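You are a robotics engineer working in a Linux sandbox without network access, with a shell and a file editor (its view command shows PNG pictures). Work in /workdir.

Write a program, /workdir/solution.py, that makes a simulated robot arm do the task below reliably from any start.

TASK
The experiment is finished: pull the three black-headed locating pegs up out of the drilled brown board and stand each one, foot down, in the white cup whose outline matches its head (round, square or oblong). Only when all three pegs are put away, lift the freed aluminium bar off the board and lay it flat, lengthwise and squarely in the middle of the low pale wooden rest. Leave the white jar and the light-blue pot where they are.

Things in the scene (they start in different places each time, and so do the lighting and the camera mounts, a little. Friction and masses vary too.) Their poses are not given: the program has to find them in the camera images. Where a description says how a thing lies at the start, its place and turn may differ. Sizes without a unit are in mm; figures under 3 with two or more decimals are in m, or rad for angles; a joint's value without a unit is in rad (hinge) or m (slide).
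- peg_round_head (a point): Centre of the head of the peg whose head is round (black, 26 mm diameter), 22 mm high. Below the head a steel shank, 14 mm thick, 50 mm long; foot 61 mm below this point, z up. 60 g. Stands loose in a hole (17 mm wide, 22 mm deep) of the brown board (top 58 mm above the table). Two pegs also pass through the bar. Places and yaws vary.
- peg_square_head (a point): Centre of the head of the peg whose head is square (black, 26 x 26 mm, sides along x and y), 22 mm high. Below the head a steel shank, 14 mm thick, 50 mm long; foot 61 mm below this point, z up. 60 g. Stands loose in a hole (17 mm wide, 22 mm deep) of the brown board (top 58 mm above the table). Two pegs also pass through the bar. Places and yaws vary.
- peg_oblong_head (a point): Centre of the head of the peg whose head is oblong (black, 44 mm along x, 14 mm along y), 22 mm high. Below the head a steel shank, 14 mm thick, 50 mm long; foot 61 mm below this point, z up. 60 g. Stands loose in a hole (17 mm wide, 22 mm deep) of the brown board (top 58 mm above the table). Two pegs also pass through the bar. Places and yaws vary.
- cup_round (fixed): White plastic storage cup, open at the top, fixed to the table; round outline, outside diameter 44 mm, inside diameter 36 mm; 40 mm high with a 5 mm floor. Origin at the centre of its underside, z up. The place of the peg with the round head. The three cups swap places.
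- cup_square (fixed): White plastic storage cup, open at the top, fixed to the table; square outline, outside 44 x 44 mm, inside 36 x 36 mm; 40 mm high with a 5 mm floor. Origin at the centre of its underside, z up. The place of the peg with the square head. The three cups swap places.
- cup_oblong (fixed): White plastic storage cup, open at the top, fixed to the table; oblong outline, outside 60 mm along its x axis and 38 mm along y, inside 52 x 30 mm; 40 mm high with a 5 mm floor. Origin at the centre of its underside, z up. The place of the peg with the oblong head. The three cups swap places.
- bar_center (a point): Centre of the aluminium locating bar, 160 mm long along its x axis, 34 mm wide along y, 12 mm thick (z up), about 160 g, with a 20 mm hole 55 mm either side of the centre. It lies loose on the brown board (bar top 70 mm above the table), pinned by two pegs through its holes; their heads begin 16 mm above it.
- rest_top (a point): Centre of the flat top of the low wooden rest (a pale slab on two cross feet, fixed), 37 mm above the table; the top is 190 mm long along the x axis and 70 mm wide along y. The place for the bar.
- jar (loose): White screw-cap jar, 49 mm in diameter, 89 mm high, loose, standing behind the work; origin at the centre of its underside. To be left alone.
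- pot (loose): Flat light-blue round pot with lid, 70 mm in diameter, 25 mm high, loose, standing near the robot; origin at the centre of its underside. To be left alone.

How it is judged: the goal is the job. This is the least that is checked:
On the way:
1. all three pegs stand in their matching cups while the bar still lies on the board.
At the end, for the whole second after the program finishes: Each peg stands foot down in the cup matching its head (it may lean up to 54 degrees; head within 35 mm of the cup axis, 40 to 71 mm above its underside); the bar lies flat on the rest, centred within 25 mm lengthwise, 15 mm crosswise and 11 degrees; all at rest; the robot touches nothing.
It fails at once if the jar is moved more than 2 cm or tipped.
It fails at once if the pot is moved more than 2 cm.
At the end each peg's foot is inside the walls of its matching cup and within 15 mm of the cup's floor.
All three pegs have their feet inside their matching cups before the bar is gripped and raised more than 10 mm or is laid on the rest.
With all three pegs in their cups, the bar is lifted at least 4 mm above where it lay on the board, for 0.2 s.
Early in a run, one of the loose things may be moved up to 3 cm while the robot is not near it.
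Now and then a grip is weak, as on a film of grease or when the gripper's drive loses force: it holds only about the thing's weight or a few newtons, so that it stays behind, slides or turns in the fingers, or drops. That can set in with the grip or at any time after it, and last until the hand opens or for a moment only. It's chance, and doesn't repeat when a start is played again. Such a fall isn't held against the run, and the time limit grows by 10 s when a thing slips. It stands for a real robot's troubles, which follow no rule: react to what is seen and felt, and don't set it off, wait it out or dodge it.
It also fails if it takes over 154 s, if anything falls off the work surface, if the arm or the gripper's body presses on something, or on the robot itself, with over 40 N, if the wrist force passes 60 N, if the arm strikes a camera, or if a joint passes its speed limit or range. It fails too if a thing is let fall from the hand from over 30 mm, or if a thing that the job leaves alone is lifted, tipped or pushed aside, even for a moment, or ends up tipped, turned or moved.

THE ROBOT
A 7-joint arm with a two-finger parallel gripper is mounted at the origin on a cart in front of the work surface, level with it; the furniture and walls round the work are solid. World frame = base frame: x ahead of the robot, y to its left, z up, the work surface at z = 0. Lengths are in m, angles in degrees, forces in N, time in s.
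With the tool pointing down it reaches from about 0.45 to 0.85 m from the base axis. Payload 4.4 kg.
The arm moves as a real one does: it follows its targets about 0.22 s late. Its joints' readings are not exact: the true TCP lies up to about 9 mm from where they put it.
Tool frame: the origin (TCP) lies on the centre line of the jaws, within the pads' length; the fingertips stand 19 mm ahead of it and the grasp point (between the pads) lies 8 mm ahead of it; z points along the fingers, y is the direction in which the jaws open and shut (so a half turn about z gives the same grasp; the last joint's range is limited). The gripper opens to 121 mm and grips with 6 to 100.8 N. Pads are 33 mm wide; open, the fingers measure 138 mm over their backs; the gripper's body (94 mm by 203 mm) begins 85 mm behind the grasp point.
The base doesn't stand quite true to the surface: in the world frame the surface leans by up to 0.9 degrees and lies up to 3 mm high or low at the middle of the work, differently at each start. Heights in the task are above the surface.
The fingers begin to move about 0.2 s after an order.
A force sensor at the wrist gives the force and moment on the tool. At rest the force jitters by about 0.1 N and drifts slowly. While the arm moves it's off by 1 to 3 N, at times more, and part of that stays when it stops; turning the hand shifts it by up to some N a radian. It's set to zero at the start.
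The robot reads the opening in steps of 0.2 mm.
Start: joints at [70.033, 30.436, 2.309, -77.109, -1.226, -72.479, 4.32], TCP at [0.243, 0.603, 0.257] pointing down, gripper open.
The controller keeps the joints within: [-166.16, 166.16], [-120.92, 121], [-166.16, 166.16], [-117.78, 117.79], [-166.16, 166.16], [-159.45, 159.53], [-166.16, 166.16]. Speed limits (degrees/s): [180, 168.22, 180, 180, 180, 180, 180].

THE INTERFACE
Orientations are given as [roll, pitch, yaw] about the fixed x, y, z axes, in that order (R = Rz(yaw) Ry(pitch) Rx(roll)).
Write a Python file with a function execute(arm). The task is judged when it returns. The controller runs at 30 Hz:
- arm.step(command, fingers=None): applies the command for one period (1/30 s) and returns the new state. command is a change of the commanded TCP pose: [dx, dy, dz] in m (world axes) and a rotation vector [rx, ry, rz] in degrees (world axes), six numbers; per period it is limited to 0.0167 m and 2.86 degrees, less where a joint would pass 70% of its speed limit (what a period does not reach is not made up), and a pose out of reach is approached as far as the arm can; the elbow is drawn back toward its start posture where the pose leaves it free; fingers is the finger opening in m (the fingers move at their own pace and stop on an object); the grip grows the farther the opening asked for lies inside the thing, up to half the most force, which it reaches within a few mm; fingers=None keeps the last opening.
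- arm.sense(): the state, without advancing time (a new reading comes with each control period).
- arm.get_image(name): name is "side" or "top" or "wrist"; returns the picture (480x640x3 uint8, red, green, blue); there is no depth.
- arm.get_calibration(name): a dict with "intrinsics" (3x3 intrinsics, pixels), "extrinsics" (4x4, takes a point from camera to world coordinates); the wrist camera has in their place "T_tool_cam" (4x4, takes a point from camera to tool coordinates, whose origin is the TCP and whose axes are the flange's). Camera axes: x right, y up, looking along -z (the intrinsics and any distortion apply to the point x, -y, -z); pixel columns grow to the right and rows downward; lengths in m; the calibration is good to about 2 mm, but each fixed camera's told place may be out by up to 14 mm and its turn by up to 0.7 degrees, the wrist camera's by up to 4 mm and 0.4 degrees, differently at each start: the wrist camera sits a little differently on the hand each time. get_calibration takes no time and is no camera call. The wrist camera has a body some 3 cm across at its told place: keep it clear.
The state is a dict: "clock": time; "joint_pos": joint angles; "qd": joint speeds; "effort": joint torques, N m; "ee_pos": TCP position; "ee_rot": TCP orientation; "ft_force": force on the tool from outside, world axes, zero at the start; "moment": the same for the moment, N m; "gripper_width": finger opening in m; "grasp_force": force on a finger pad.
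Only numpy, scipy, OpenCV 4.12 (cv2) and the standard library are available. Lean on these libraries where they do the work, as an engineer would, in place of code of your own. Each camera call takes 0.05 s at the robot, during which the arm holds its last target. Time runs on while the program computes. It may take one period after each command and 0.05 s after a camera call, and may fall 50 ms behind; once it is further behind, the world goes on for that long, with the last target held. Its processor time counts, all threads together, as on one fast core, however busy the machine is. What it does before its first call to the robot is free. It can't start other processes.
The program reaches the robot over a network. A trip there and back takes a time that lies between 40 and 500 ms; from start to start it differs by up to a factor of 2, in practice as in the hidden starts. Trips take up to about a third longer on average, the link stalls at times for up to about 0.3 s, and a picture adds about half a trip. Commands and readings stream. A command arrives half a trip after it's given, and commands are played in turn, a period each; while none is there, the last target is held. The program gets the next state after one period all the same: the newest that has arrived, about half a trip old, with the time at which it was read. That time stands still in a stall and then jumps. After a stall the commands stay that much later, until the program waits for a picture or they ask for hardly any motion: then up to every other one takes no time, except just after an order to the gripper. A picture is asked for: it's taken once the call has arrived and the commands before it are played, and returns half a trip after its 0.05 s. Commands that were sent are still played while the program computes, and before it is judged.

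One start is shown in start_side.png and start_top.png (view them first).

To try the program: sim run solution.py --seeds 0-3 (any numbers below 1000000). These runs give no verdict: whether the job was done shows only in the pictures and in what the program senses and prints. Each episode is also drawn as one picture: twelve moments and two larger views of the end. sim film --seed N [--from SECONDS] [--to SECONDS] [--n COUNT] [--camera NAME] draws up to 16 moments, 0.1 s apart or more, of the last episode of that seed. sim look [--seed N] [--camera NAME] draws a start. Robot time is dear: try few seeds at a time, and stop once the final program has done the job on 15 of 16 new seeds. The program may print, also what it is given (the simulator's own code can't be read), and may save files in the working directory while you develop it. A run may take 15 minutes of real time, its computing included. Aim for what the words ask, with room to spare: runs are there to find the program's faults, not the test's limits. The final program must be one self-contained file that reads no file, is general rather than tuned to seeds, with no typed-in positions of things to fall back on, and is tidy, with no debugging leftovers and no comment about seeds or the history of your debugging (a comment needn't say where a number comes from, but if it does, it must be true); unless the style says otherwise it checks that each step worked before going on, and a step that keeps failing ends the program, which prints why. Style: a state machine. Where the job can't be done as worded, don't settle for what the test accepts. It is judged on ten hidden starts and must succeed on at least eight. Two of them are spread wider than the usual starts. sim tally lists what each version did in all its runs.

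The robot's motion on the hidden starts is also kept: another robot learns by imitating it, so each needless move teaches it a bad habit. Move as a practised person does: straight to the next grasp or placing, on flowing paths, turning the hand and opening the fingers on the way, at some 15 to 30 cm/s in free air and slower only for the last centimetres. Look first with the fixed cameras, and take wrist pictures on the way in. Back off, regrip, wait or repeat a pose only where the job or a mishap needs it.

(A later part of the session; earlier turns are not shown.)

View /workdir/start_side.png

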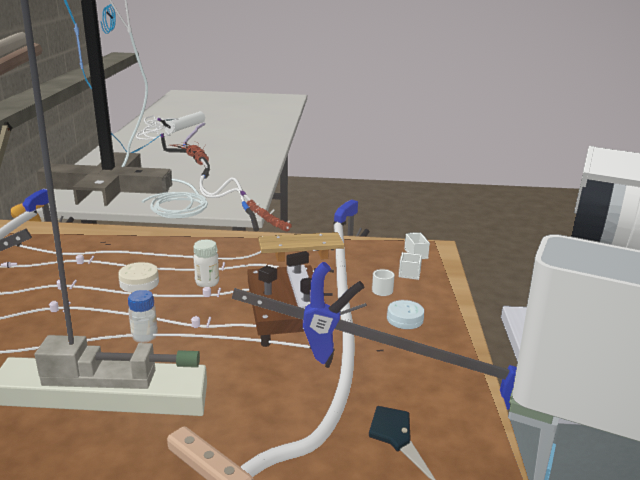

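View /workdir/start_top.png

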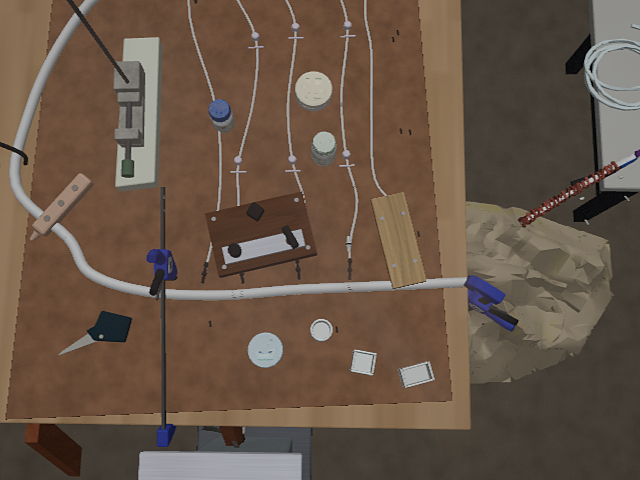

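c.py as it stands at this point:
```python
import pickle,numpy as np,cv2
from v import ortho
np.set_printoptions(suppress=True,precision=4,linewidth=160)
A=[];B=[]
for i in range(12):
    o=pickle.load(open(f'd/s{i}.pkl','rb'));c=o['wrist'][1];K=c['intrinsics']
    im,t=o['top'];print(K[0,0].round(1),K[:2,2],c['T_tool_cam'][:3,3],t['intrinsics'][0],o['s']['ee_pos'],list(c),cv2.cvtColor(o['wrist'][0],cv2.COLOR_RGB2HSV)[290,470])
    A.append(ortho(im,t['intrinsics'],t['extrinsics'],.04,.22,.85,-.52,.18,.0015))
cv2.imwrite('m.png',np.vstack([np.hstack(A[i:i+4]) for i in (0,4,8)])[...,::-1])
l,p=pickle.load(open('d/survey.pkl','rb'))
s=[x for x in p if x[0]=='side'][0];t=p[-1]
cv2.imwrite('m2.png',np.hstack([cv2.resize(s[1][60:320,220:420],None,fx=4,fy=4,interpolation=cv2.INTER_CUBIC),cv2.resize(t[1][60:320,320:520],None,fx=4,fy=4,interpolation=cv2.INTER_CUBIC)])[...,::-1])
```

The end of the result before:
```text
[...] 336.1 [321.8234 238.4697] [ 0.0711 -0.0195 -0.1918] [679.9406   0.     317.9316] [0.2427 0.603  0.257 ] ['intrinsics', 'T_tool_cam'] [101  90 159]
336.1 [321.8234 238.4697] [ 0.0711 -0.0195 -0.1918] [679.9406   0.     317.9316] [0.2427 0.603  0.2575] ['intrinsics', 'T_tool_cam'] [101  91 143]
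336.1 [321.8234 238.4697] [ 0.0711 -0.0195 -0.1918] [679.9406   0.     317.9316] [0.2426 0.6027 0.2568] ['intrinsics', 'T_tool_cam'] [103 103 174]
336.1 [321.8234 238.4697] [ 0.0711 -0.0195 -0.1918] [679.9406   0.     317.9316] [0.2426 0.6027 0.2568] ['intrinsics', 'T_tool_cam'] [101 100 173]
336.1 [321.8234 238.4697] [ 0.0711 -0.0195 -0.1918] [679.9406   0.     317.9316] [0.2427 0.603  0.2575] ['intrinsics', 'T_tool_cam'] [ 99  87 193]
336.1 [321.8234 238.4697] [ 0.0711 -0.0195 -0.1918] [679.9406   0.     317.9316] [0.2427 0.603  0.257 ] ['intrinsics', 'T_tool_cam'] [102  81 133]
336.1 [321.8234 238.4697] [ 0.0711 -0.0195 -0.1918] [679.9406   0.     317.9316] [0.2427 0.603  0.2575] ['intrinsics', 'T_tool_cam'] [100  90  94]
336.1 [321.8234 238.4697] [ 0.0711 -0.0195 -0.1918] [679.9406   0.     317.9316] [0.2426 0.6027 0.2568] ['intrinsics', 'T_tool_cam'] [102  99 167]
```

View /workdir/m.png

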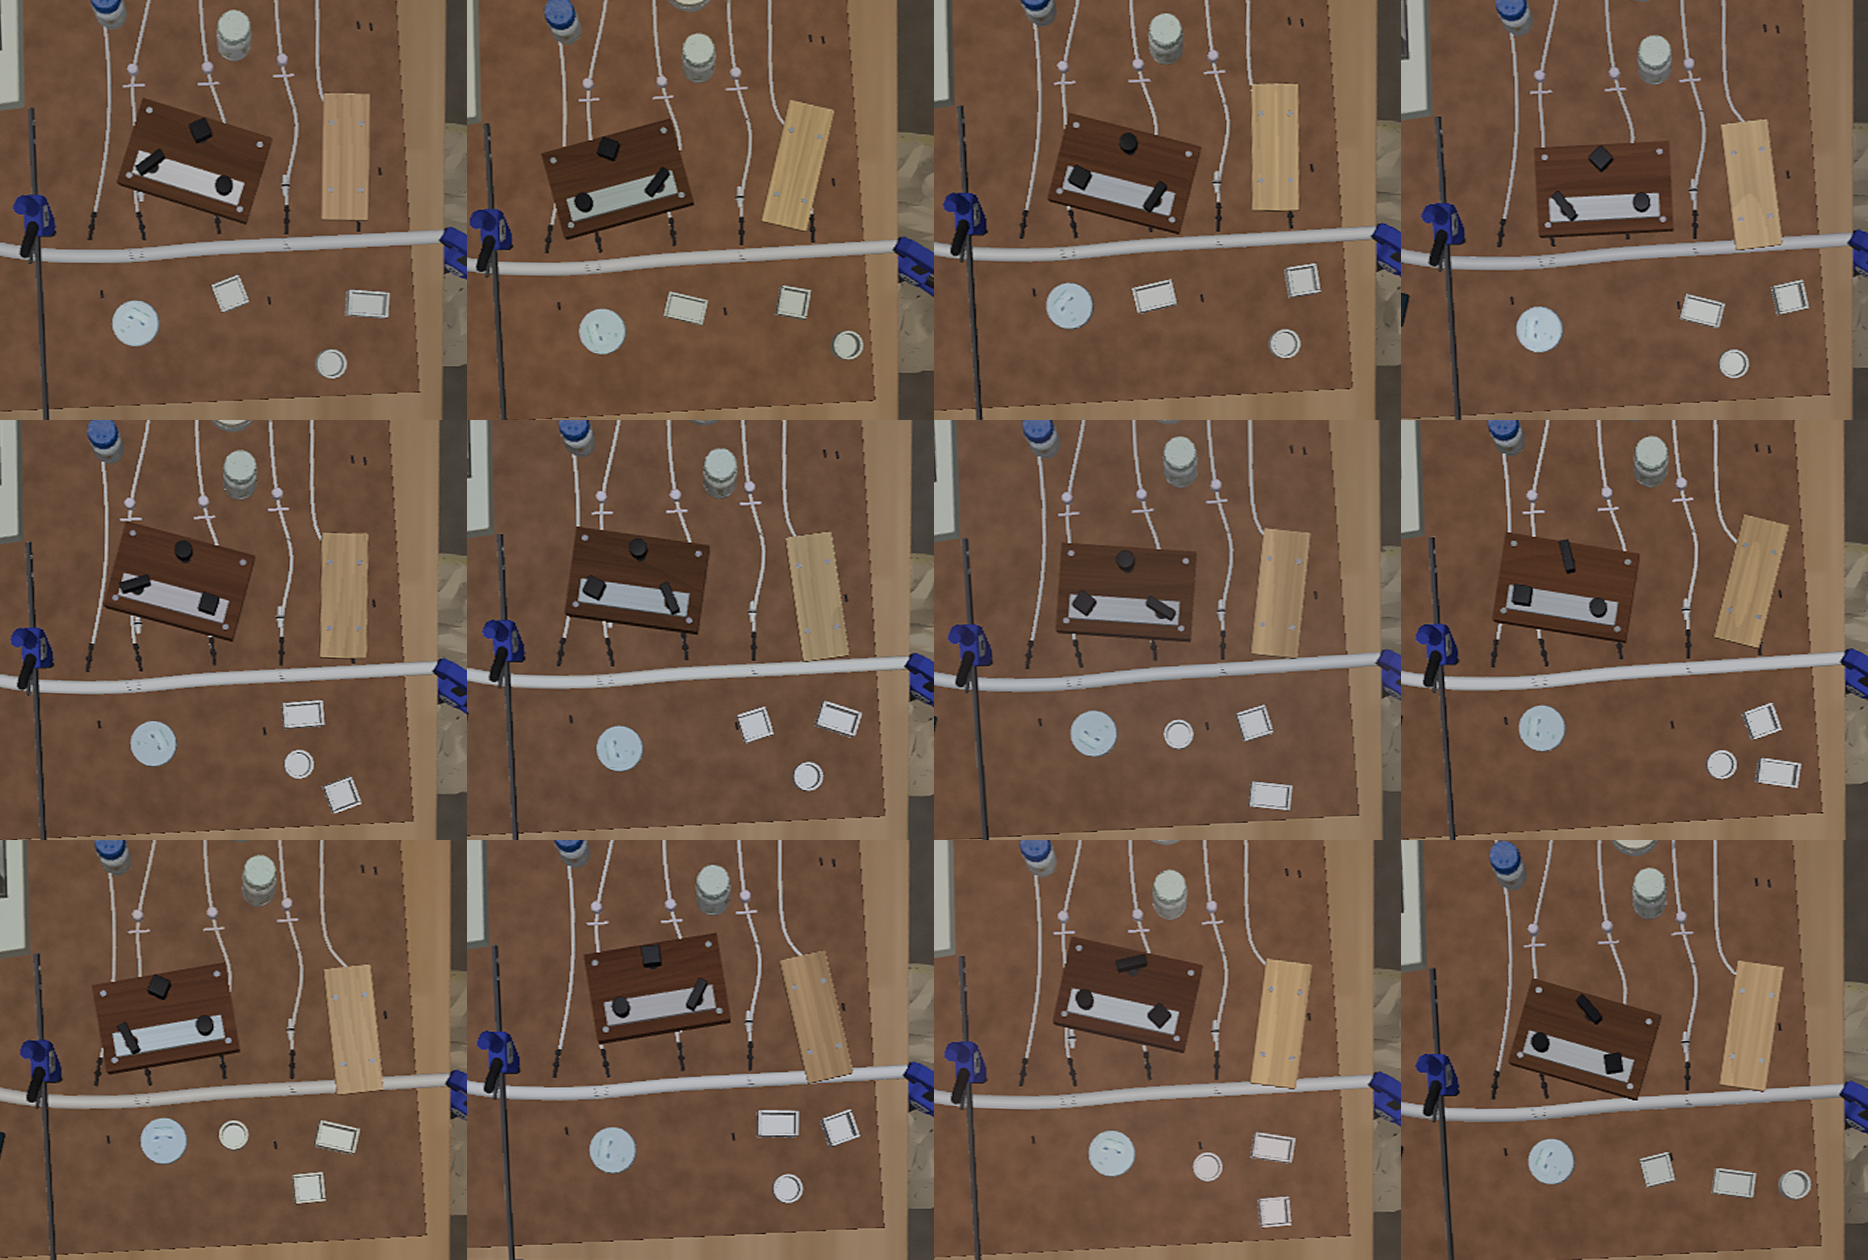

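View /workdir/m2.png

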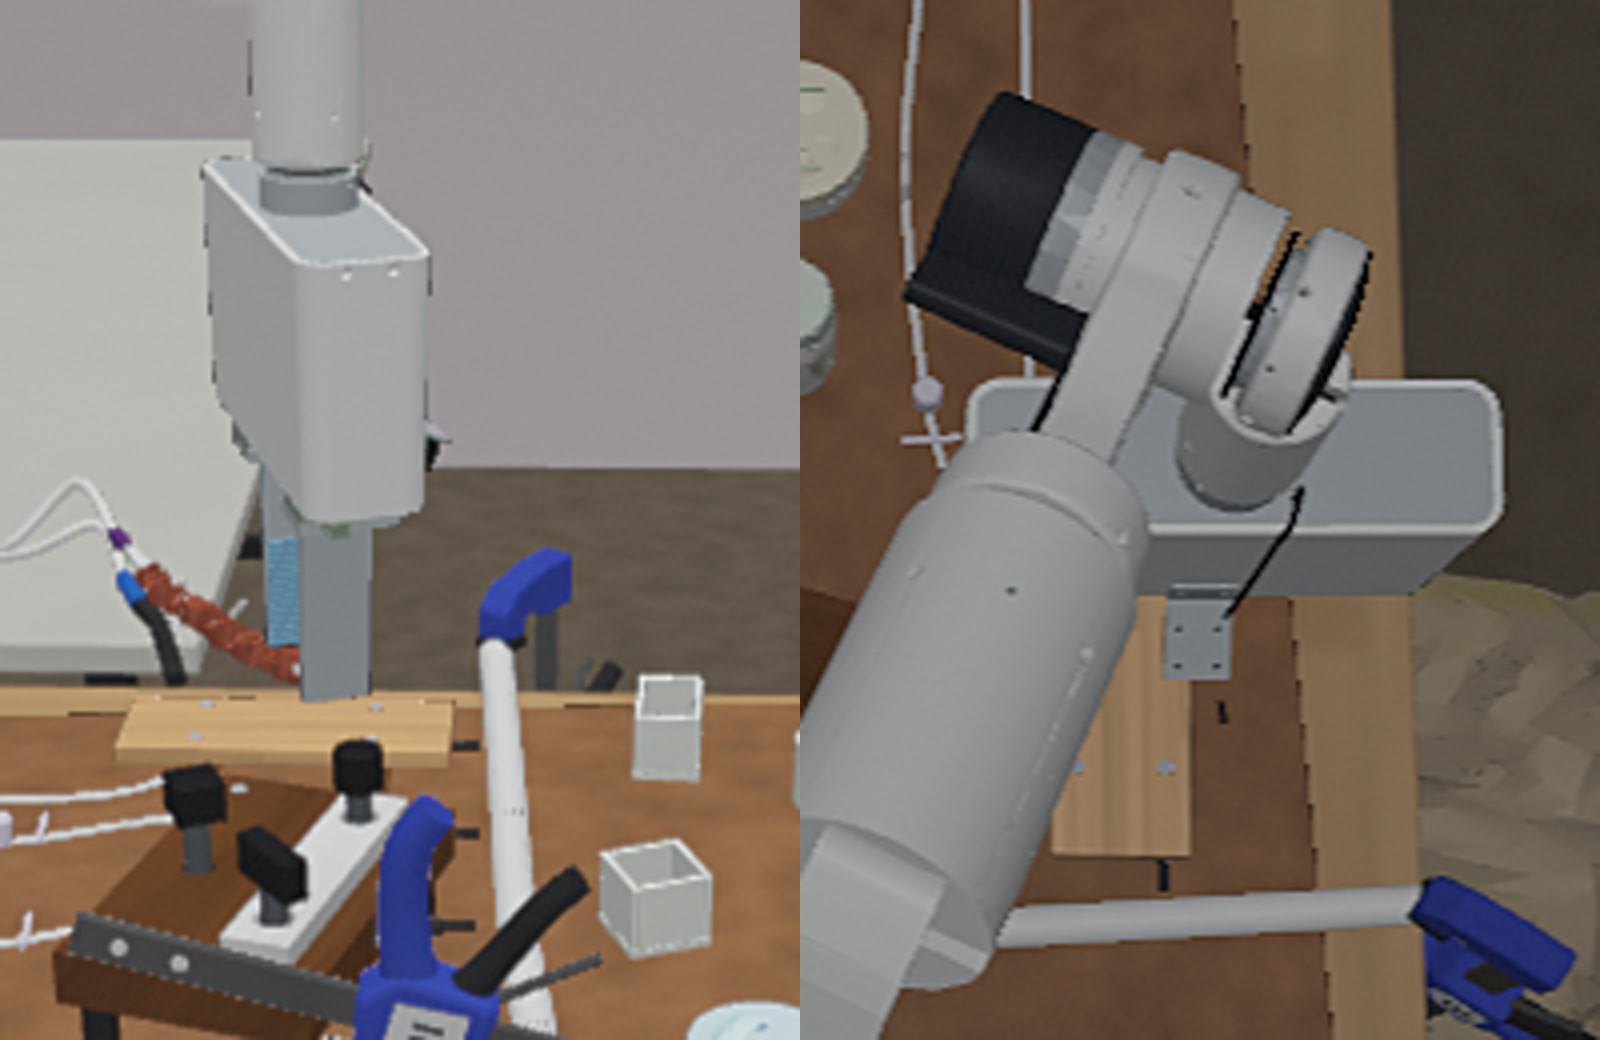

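```bash
cd /workdir; cat > p1.py <<'E'
"""Put three locating pegs into their cups, then lay the freed bar on its rest.

The top camera finds everything roughly; wrist pictures taken on the way in refine each target by
fitting its known outline. A state machine (class Job) does the picking and placing and checks
each step. Poses are 4x4 matrices; lengths are in m, angles in rad, forces in N.
"""
from dataclasses import dataclass
from itertools import product

import cv2
import numpy as np
from scipy.interpolate import BPoly, CubicHermiteSpline
from scipy.optimize import least_squares, linear_sum_assignment
from scipy.spatial.transform import Rotation, Slerp

cv2.setNumThreads(1)

# ---------------------------------------------------------------- geometry

UP = np.array([0.0, 0.0, 1.0])
DEG = np.pi / 180


def pose(position=(0, 0, 0), rotation=np.eye(3)):
    result = np.eye(4)
    result[:3, :3], result[:3, 3] = rotation, position
    return result


def turn(vector):
    return cv2.Rodrigues(np.asarray(vector, float))[0]


def turn_between(start, end):
    """Rotation vector (world axes) that takes one pose's orientation to another's."""
    return Rotation.from_matrix(end[:3, :3] @ start[:3, :3].T).as_rotvec()


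def nudged(frame, change):
    """The pose shifted by change[:3] and turned about its own origin by change[3:]."""
    return pose(frame[:3, 3] + change[:3], turn(change[3:]) @ frame[:3, :3])


def apply(frame, points):
    return points @ frame[:3, :3].T + frame[:3, 3]


def unit(vector):
    return vector / (np.linalg.norm(vector, axis=-1, keepdims=True) + 1e-12)


def heading(vector):
    return np.arctan2(vector[1], vector[0])


def wrap(angle):
    return (angle + np.pi) % (2 * np.pi) - np.pi


def ease(share):
    share = np.clip(share, 0, 1)
    return share * share * (3 - 2 * share)


def box(length, width, bottom, top):
    return np.array(list(product((-length / 2, length / 2), (-width / 2, width / 2), (bottom, top))))


def cylinder(diameter, bottom, top):
    angles = np.linspace(0, 2 * np.pi, 24, endpoint=False)
    return np.array([(diameter / 2 * np.cos(a), diameter / 2 * np.sin(a), z)
                     for a in angles for z in (bottom, top)])


def lattice(*spans, pitch=0.015):
    """Points that fill the box with the given (low, high) spans."""
    return np.array(list(product(*(np.linspace(a, b, int(np.ceil(abs(b - a) / pitch)) + 1) for a, b in spans))))


# ---------------------------------------------------------------- the things

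BOARD_TOP, REST_TOP, CUP_RIM, CUP_FLOOR = 0.058, 0.037, 0.040, 0.005
BAR_LEVEL, HEAD_LEVEL, PEG_FOOT = 0.064, 0.097, 0.061
BAR_SIZE, REST_SIZE, BOARD_SIZE = (0.160, 0.034), (0.190, 0.070), (0.200, 0.130)
BAR_HALF_THICK, HEAD_HALF_HIGH = 0.006, 0.011
HEADS = {"round": cylinder(0.026, -HEAD_HALF_HIGH, HEAD_HALF_HIGH),
         "square": box(0.026, 0.026, -HEAD_HALF_HIGH, HEAD_HALF_HIGH),
         "oblong": box(0.044, 0.014, -HEAD_HALF_HIGH, HEAD_HALF_HIGH)}
CUPS = {"round": cylinder(0.044, 0, CUP_RIM),
        "square": box(0.044, 0.044, 0, CUP_RIM),
        "oblong": box(0.060, 0.038, 0, CUP_RIM)}
SHANK = cylinder(0.014, -PEG_FOOT, -HEAD_HALF_HIGH)
BAR = box(*BAR_SIZE, -BAR_HALF_THICK, BAR_HALF_THICK)
REST = box(*REST_SIZE, -0.001, 0)
BOARD = box(*BOARD_SIZE, -0.001, 0)


def is_warm(rgb):
    """Wood and the brown mat, as against anything grey, white, black or blue."""
    return rgb[..., 0] - rgb[..., 2] > 0.24 * rgb[..., 0] + 3


def is_white(rgb):
    return ~is_warm(rgb) & (rgb[..., 1] > 80)


def is_dark(rgb):
    return ~is_warm(rgb) & (rgb[..., 2] < 105)


def is_pale_wood(rgb):
    green = rgb[..., 1] * is_warm(rgb)
    return green > 0.82 * np.percentile(green, 80)


def is_pad_blue(rgb):
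    return rgb[..., 2] - rgb[..., 0] > 0.2 * rgb[..., 2] + 3


def is_clamp_blue(rgb):
    return rgb[..., 2] > 1.5 * rgb[..., 1] + 12


@dataclass(eq=False)
class Thing:
    """A rigid thing made of convex parts (arrays of corners), told from its background by colour."""
    name: str
    parts: list
    colour: object
    pose: np.ndarray

    @property
    def position(self):
        return self.pose[:3, 3]

    def corners(self):
        return apply(self.pose, np.vstack(self.parts))


class Failure(Exception):
    """A step cannot be done; the text says why."""


# ---------------------------------------------------------------- seeing

CAMERA_AXES = np.diag([1.0, -1.0, -1.0, 1.0])
X, Y, Z, ROLL, PITCH, YAW = range(6)


class Picture:
    """An image, where it was taken from, and a mask of the pixels that something in front hides."""

    def __init__(self, image, intrinsics, camera):
        self.rgb = image.astype(np.float32)
        self.intrinsics, self.camera = intrinsics, camera
        self.hidden = np.zeros(image.shape[:2], np.uint8)

    def project(self, points):
        seen = (points - self.camera[:3, 3]) @ (self.camera[:3, :3] @ self.intrinsics.T)
        return seen[..., :2] / np.maximum(seen[..., 2:], 0.01)

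    def on_level(self, pixels, level):
        """Where the rays through the pixels meet a horizontal plane."""
        rays = np.c_[pixels, np.ones(len(pixels))] @ np.linalg.inv(self.intrinsics).T @ self.camera[:3, :3].T
        return self.camera[:3, 3] + rays * (level - self.camera[2, 3]) / np.minimum(rays[:, 2:], -0.01)

    def colours(self, pixels):
        return cv2.remap(self.rgb, pixels.astype(np.float32), None, cv2.INTER_LINEAR)

    def shows(self, pixels):
        return cv2.remap(self.hidden, pixels.astype(np.float32)[None], None, cv2.INTER_NEAREST, borderValue=1)[0] == 0

    def hide(self, corners):
        hull = cv2.convexHull(np.rint(self.project(corners)).astype(np.int32))
        cv2.fillConvexPoly(self.hidden, hull, 1)
        cv2.polylines(self.hidden, [hull], True, 1, 5)


def outline(picture, parts, frame):
    """Points (in the thing's frame) along its silhouette, and their outward normals in the picture."""
    pixels = [picture.project(apply(frame, part)).astype(np.float32) for part in parts]
    hulls = [cv2.convexHull(p, returnPoints=False).ravel() for p in pixels]
    points, normals = [], []
    for index, (part, hull) in enumerate(zip(parts, hulls)):
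        ring = np.r_[hull, hull[0]]
        sides = np.diff(pixels[index][ring], axis=0)
        run = np.r_[0, np.cumsum(np.linalg.norm(sides, axis=1))]
        stations = np.linspace(0, run[-1], int(np.clip(run[-1] / 1.5, 30, 120)), endpoint=False)
        along = np.stack([np.interp(stations, run, column) for column in part[ring].T], axis=1)
        outward = unit(sides[np.searchsorted(run, stations, "right") - 1][:, ::-1] * [1, -1])
        free = np.ones(len(along), bool)
        for other in set(range(len(parts))) - {index}:
            cover = pixels[other][hulls[other]]
            free &= [cv2.pointPolygonTest(cover, p, False) < 0 for p in picture.project(apply(frame, along)).tolist()]
        points.append(along[free])
        normals.append(outward[free])
    return np.vstack(points), np.vstack(normals)


def match_edges(picture, thing, frame, reach):
    """Look across the expected silhouette, up to reach pixels, for where the thing's colour ends.

    Returns the matched silhouette points, their normals, the edge pixels, and how many were in view.
    """
    points, normals = outline(picture, thing.parts, frame)
    pixels = picture.project(apply(frame, points))
    offsets = np.arange(-reach - 2, reach + 2.1, 0.5)
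    between = offsets[:-1] + 0.25
    profiles = picture.colours(pixels[:, None] + offsets[:, None] * normals[:, None])
    inside = thing.colour(profiles)
    ends = inside[:, :-1] & ~inside[:, 1:] & (np.abs(between) < reach)
    nearest = np.where(ends, np.abs(between), np.inf).argmin(axis=1)
    window = nearest[:, None] + np.arange(-3, 4)
    slope = np.take_along_axis((np.diff(profiles, axis=1) ** 2).sum(axis=2), window, axis=1) + 1e-6
    edges = pixels + np.average(between[window], axis=1, weights=slope)[:, None] * normals
    in_view = picture.shows(pixels)
    found = ends.any(axis=1) & in_view & picture.shows(edges)
    return points[found], normals[found], edges[found], in_view.sum()


def fit(thing, pictures, free, reaches=(10, 5, 3), axes=np.eye(3)):
    """Fit the thing's silhouette to the pictures, changing only the free coordinates (along axes).

    Returns the pose and a score: the share of the visible silhouette that lies on an edge.
    """
    basis = np.kron(np.diag([0.001, 0.03]), axes)[:, list(free)]

    def misses(frame, matches):
        return np.concatenate([((picture.project(apply(frame, points)) - edges) * normals).sum(axis=1)
                               for picture, (points, normals, edges, _) in zip(pictures, matches)])

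    def residuals(change, matches):
        return np.r_[misses(nudged(thing.pose, basis @ change), matches), 0.05 * change]

    change, frame = np.zeros(len(free)), thing.pose
    for reach in reaches:
        matches = [match_edges(picture, thing, frame, reach) for picture in pictures]
        if sum(len(match[0]) for match in matches) < 12:
            return thing.pose, 0.0
        change = least_squares(residuals, change, args=(matches,), loss="cauchy", f_scale=reach / 6,
                               x_scale=10.0, ftol=1e-3, max_nfev=12).x
        frame = nudged(thing.pose, basis @ change)
    in_view = sum(match[3] for match in matches)
    return frame, np.exp(-0.5 * misses(frame, matches) ** 2).sum() / max(in_view, 25)


def ground_grid(centre, radius, pitch, level):
    """Square grid of points on a horizontal plane; columns run along x and rows along y."""
    steps = np.arange(-round(radius / pitch), round(radius / pitch) + 1) * pitch
    x, y = np.meshgrid(centre[0] + steps, centre[1] + steps)
    return np.dstack([x, y, np.full_like(x, level)])


def find_slab(picture, feature, size, level, centre, radius, yaws=np.arange(0, 180, 6) * DEG):
    """Pose of the flat rectangle that stands out most in the feature on all of its four sides."""
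    pitch, rim = 0.004, 3
    grid = ground_grid(centre, radius, pitch, level)
    flat = feature(picture.colours(picture.project(grid))).astype(np.float32)
    middle = len(flat) // 2
    length, width = (int(side / pitch / 2) * 2 + 1 for side in size)
    candidates = []
    for yaw in yaws:
        turned = cv2.warpAffine(flat, cv2.getRotationMatrix2D((middle, middle), yaw / DEG, 1), flat.shape,
                                borderMode=cv2.BORDER_REPLICATE)
        ends, flanks = cv2.blur(turned, (rim, width)), cv2.blur(turned, (length, rim))
        around = [np.roll(strip, sign * (extent // 2 + rim), axis)
                  for strip, extent, axis in ((ends, length, 1), (flanks, width, 0)) for sign in (1, -1)]
        _, contrast, _, cell = cv2.minMaxLoc(cv2.blur(turned, (length, width)) - np.max(around, axis=0))
        rotation = turn(UP * yaw)
        offset = rotation @ np.r_[np.subtract(cell, middle) * pitch, 0]
        candidates.append((contrast, pose(grid[middle, middle] + offset, rotation)))
    return max(candidates, key=lambda candidate: candidate[0])[1]


def thick_mask(picture, colour, thickness, level):
    """Pixels of the colour, without anything thinner than the given thickness."""
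    size = int(thickness * picture.intrinsics[0, 0] / (picture.camera[2, 3] - level) / 2) * 2 + 1
    mask = (colour(picture.rgb) & (picture.hidden == 0)).astype(np.uint8)
    mask = cv2.morphologyEx(mask, cv2.MORPH_CLOSE, np.ones((3, 3), np.uint8))
    return cv2.morphologyEx(mask, cv2.MORPH_OPEN, cv2.getStructuringElement(cv2.MORPH_ELLIPSE, (size, size)))


def find_blobs(picture, colour, level, thickness, longest):
    """Rough poses (x along the longer side) of patches of the colour within the given sizes."""
    mask = thick_mask(picture, colour, thickness, level)
    blobs = []
    for contour in cv2.findContours(mask, cv2.RETR_LIST, cv2.CHAIN_APPROX_SIMPLE)[0]:
        centre, sides, angle = cv2.minAreaRect(picture.on_level(contour[:, 0], level)[:, :2].astype(np.float32))
        if thickness <= min(sides) and max(sides) <= longest:
            blobs.append(pose((*centre, level), turn(UP * (angle + 90 * (sides[1] > sides[0])) * DEG)))
    return blobs


def tell_shapes_apart(picture, blobs, models, colour, noun):
    """Give each model the blob that its silhouette fits best."""
    if len(blobs) < len(models):
        raise Failure(f"only {len(blobs)} {noun}s are to be seen")
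    fits = [[max((fit(Thing(noun, [model], colour, blob @ pose(rotation=turn(UP * twist))),
                      [picture], (X, Y, YAW), (4, 2))
                  for twist in ((0, 45 * DEG) if shape == "square" else (0,))), key=lambda result: result[1])
             for blob in blobs] for shape, model in models.items()]
    scores = np.array([[score for _, score in row] for row in fits])
    chosen = linear_sum_assignment(scores, maximize=True)[1]
    print(noun, scores.round(2).tolist(), chosen)  #DBG
    things = {}
    for (shape, model), row, column in zip(models.items(), fits, chosen):
        frame, score = row[column]
        if score < 0.5:
            raise Failure(f"nothing looks like the {shape} {noun}")
        things[shape] = Thing(f"{shape} {noun}", [model], colour, frame)
    return things

E
cat > t1.py <<'E'
from p1 import *
import pickle,time
np.set_printoptions(suppress=True,precision=4,linewidth=160)
def draw(pic,things,z=3,crop=None):
    im=cv2.resize((pic.rgb*(1-.3*pic.hidden[...,None])).astype('u1'),None,fx=z,fy=z,interpolation=cv2.INTER_CUBIC)
    for t in things:
        for u in pic.project(apply(t.pose,outline(pic,t.parts,t.pose)[0])): cv2.circle(im,tuple(np.rint((u+.5)*z-.5).astype(int).tolist()),1,(0,255,0),-1)
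    if crop: im=im[crop[0]*z:crop[1]*z,crop[2]*z:crop[3]*z]
    return im[...,::-1]
def survey(o):
    im,c=o['top'];top=Picture(im,c['intrinsics'],c['extrinsics']@CAMERA_AXES)
    bar=Thing('bar',[BAR],is_white,find_slab(top,is_white,BAR_SIZE,BAR_LEVEL,(.55,-.15),.36))
    bar.pose,s=fit(bar,[top],(X,Y,YAW),(4,2))
    rest=Thing('rest',[REST],is_pale_wood,find_slab(top,lambda c:c[...,1]*is_warm(c),REST_SIZE,REST_TOP,(.55,-.15),.36))
    rest.pose,s2=fit(rest,[top],(X,Y,YAW),(5,2))
    board=Thing('b',[BOARD],None,find_slab(top,lambda c:-c[...,0]*is_warm(c),BOARD_SIZE,BOARD_TOP,bar.position,.2,[heading(bar.pose[:,0])]))
    pegs=tell_shapes_apart(top,[b for b in find_blobs(top,is_dark,HEAD_LEVEL,.009,.06) if np.linalg.norm(b[:2,3]-bar.position[:2])<.11],HEADS,is_dark,'peg')
    cups=tell_shapes_apart(top,find_blobs(top,is_white,.02,.03,.08),CUPS,is_white,'cup')
    print(s,s2,[np.hypot(*c.position[:2]).round(3) for c in cups.values()])
    return top,bar,rest,board,pegs,cups
if __name__=='__main__':
  A=[]
  for i in range(12):
    o=pickle.load(open(f'd/s{i}.pkl','rb'));t=time.time();top,bar,rest,board,pegs,cups=survey(o);print(i,time.time()-t)
    A.append(draw(top,[bar,rest,board,*pegs.values(),*cups.values()],2,(160,400,190,450)))
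  cv2.imwrite('m.png',np.vstack([np.hstack(A[i:i+4]) for i in (0,4,8)]))
E
python3 t1.py
cat > t2.py <<'E'
from t1 import *
# joint fit of pad geometry and per-start camera shifts
O=[pickle.load(open(f'd/s{i}.pkl','rb')) for i in range(12)];c=O[0]['wrist'][1];K=c['intrinsics'];M=c['T_tool_cam']@CAMERA_AXES
l,p=pickle.load(open('d/survey.pkl','rb'))
V=[(i,o['wrist'][0],.12103) for i,o in enumerate(O)]+[(0,x[1],x[3]['gripper_width']) for x in p if x[0] in('b2','b3','c1b','r','b4')]
def pads(g,w): return [np.array([(x*(g[0] if z==g[2] else g[5]),s*(w/2+y),z) for x in(-1,1) for y in (g[4],g[4]+g[3]) for z in(g[1],g[2])]) for s in(1,-1)]
g=np.array([.015,-.032,.018,.003,0,.015]);sh=np.zeros((12,3))
for i,im,w in V[:12]:
    f,s=fit(Thing('p',pads(g,w),is_pad_blue,pose()),[Picture(im,K,M)],(X,Y,Z),(14,8,4,2));sh[i]=f[:3,3];print(sh[i]*1e3,s)
from scipy.optimize import minimize
P=[Picture(im,K,M) for _,im,_ in V]
for it in range(3):
  E=[[match_edges(pic,Thing('p',[q],is_pad_blue,None),pose(sh[i]),3)[2] for q in pads(g,w)] for pic,(i,im,w) in zip(P,V)]
  def res(x):
    r=[]
    for pic,(i,im,w),ee in zip(P,V,E):
        for q,e in zip(pads(x[:6]/1e3,w),ee):
            u=pic.project(q+x[6+3*i:9+3*i]/1e3);h=u[cv2.convexHull(u.astype('f4'),returnPoints=False).ravel()];n=unit((np.roll(h,-1,0)-h)[:,::-1]*[1,-1])
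            r.append(((e[:,None]-h)*n).sum(2).max(1))
    return np.r_[np.concatenate(r),x[6:]*.1]
  x=least_squares(res,np.r_[g,sh.ravel()]*1e3,loss='soft_l1',f_scale=.5).x/1e3;g=x[:6];sh=x[6:].reshape(-1,3);print(g*1e3,np.median(np.abs(res(x*1e3))))
print(sh*1e3,sh.mean(0)*1e3)
cv2.imwrite('m2.png',np.vstack([draw(P[k],[Thing('p',pads(g,V[k][2]),0,pose(sh[V[k][0]]))],4,(240,330,200,540)) for k in(0,3,10,12,-1)]))
E
python3 t2.py
```

View /workdir/m.png

View /workdir/m2.png

```text
[-2.758   1.7878 -6.6895] 0.5100028263275636
[-2.9331 -2.0822 -6.4086] 0.4499593622959618
[-3.4576  1.3367 -5.361 ] 0.48231390056178175
[-0.8346  0.6824 -7.4894] 0.4692262036690772
[-0.3719  0.5621  1.938 ] 0.46891606601438746
[1.857  1.519  0.2619] 0.4595282819128728
[-1.1176  1.8699 -8.7049] 0.48410963511931526
[-1.0992 -0.328  -6.9432] 0.44451918877324786
[-2.34   -0.6063 -6.8628] 0.432851332031246
[-0.7701  2.3484 -2.3144] 0.46361110158121194
[-2.9458 -1.9215 -3.6639] 0.48822620218508367
[-3.4102  2.0685 -4.6248] 0.44960326718185684
[ 15.1532 -39.2454  15.5233   2.887   -0.3836  15.3121] 0.23787357695667616
[ 15.2005 -39.2851  15.7474   2.8687  -0.3655  15.3055] 0.24382524524001536
[ 15.2124 -39.3018  15.7642   2.8569  -0.3593  15.3214] 0.23799744457244199
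[[-2.6179  1.5124 -0.9191]
 [-2.7354 -2.2655 -0.4075]
 [-3.2717  1.1514  0.6091]
 [-0.6575  0.4623 -1.4511]
 [-0.016   0.4699  3.0937]
 [ 1.8616  1.4047  1.3837]
 [-0.9553  1.6596 -2.6927]
 [-0.9036 -0.4561 -0.9923]
 [-1.9364 -0.7355 -0.8767]
 [-0.8407  2.1391 -1.0938]
 [-2.7999 -2.1394  2.3131]
 [-3.3594  1.9672  1.3579]] [-1.5193  0.4308  0.027 ]
Traceback (most recent call last):
  File "/workdir/t1.py", line 24, in <module>
    o=pickle.load(open(f'd/s{i}.pkl','rb'));t=time.time();top,bar,rest,board,pegs,cups=survey(o);print(i,time.time()-t)
                                                                                       ~~~~~~^^^
  File "/workdir/t1.py", line 17, in survey
    pegs=tell_shapes_apart(top,[b for b in find_blobs(top,is_dark,HEAD_LEVEL,.009,.06) if np.linalg.norm(b[:2,3]-bar.position[:2])<.11],HEADS,is_dark,'peg')
  File "/workdir/p1.py", line 297, in tell_shapes_apart
    raise Failure(f"only {len(blobs)} {noun}s are to be seen")
p1.Failure: only 1 pegs are to be seen
```

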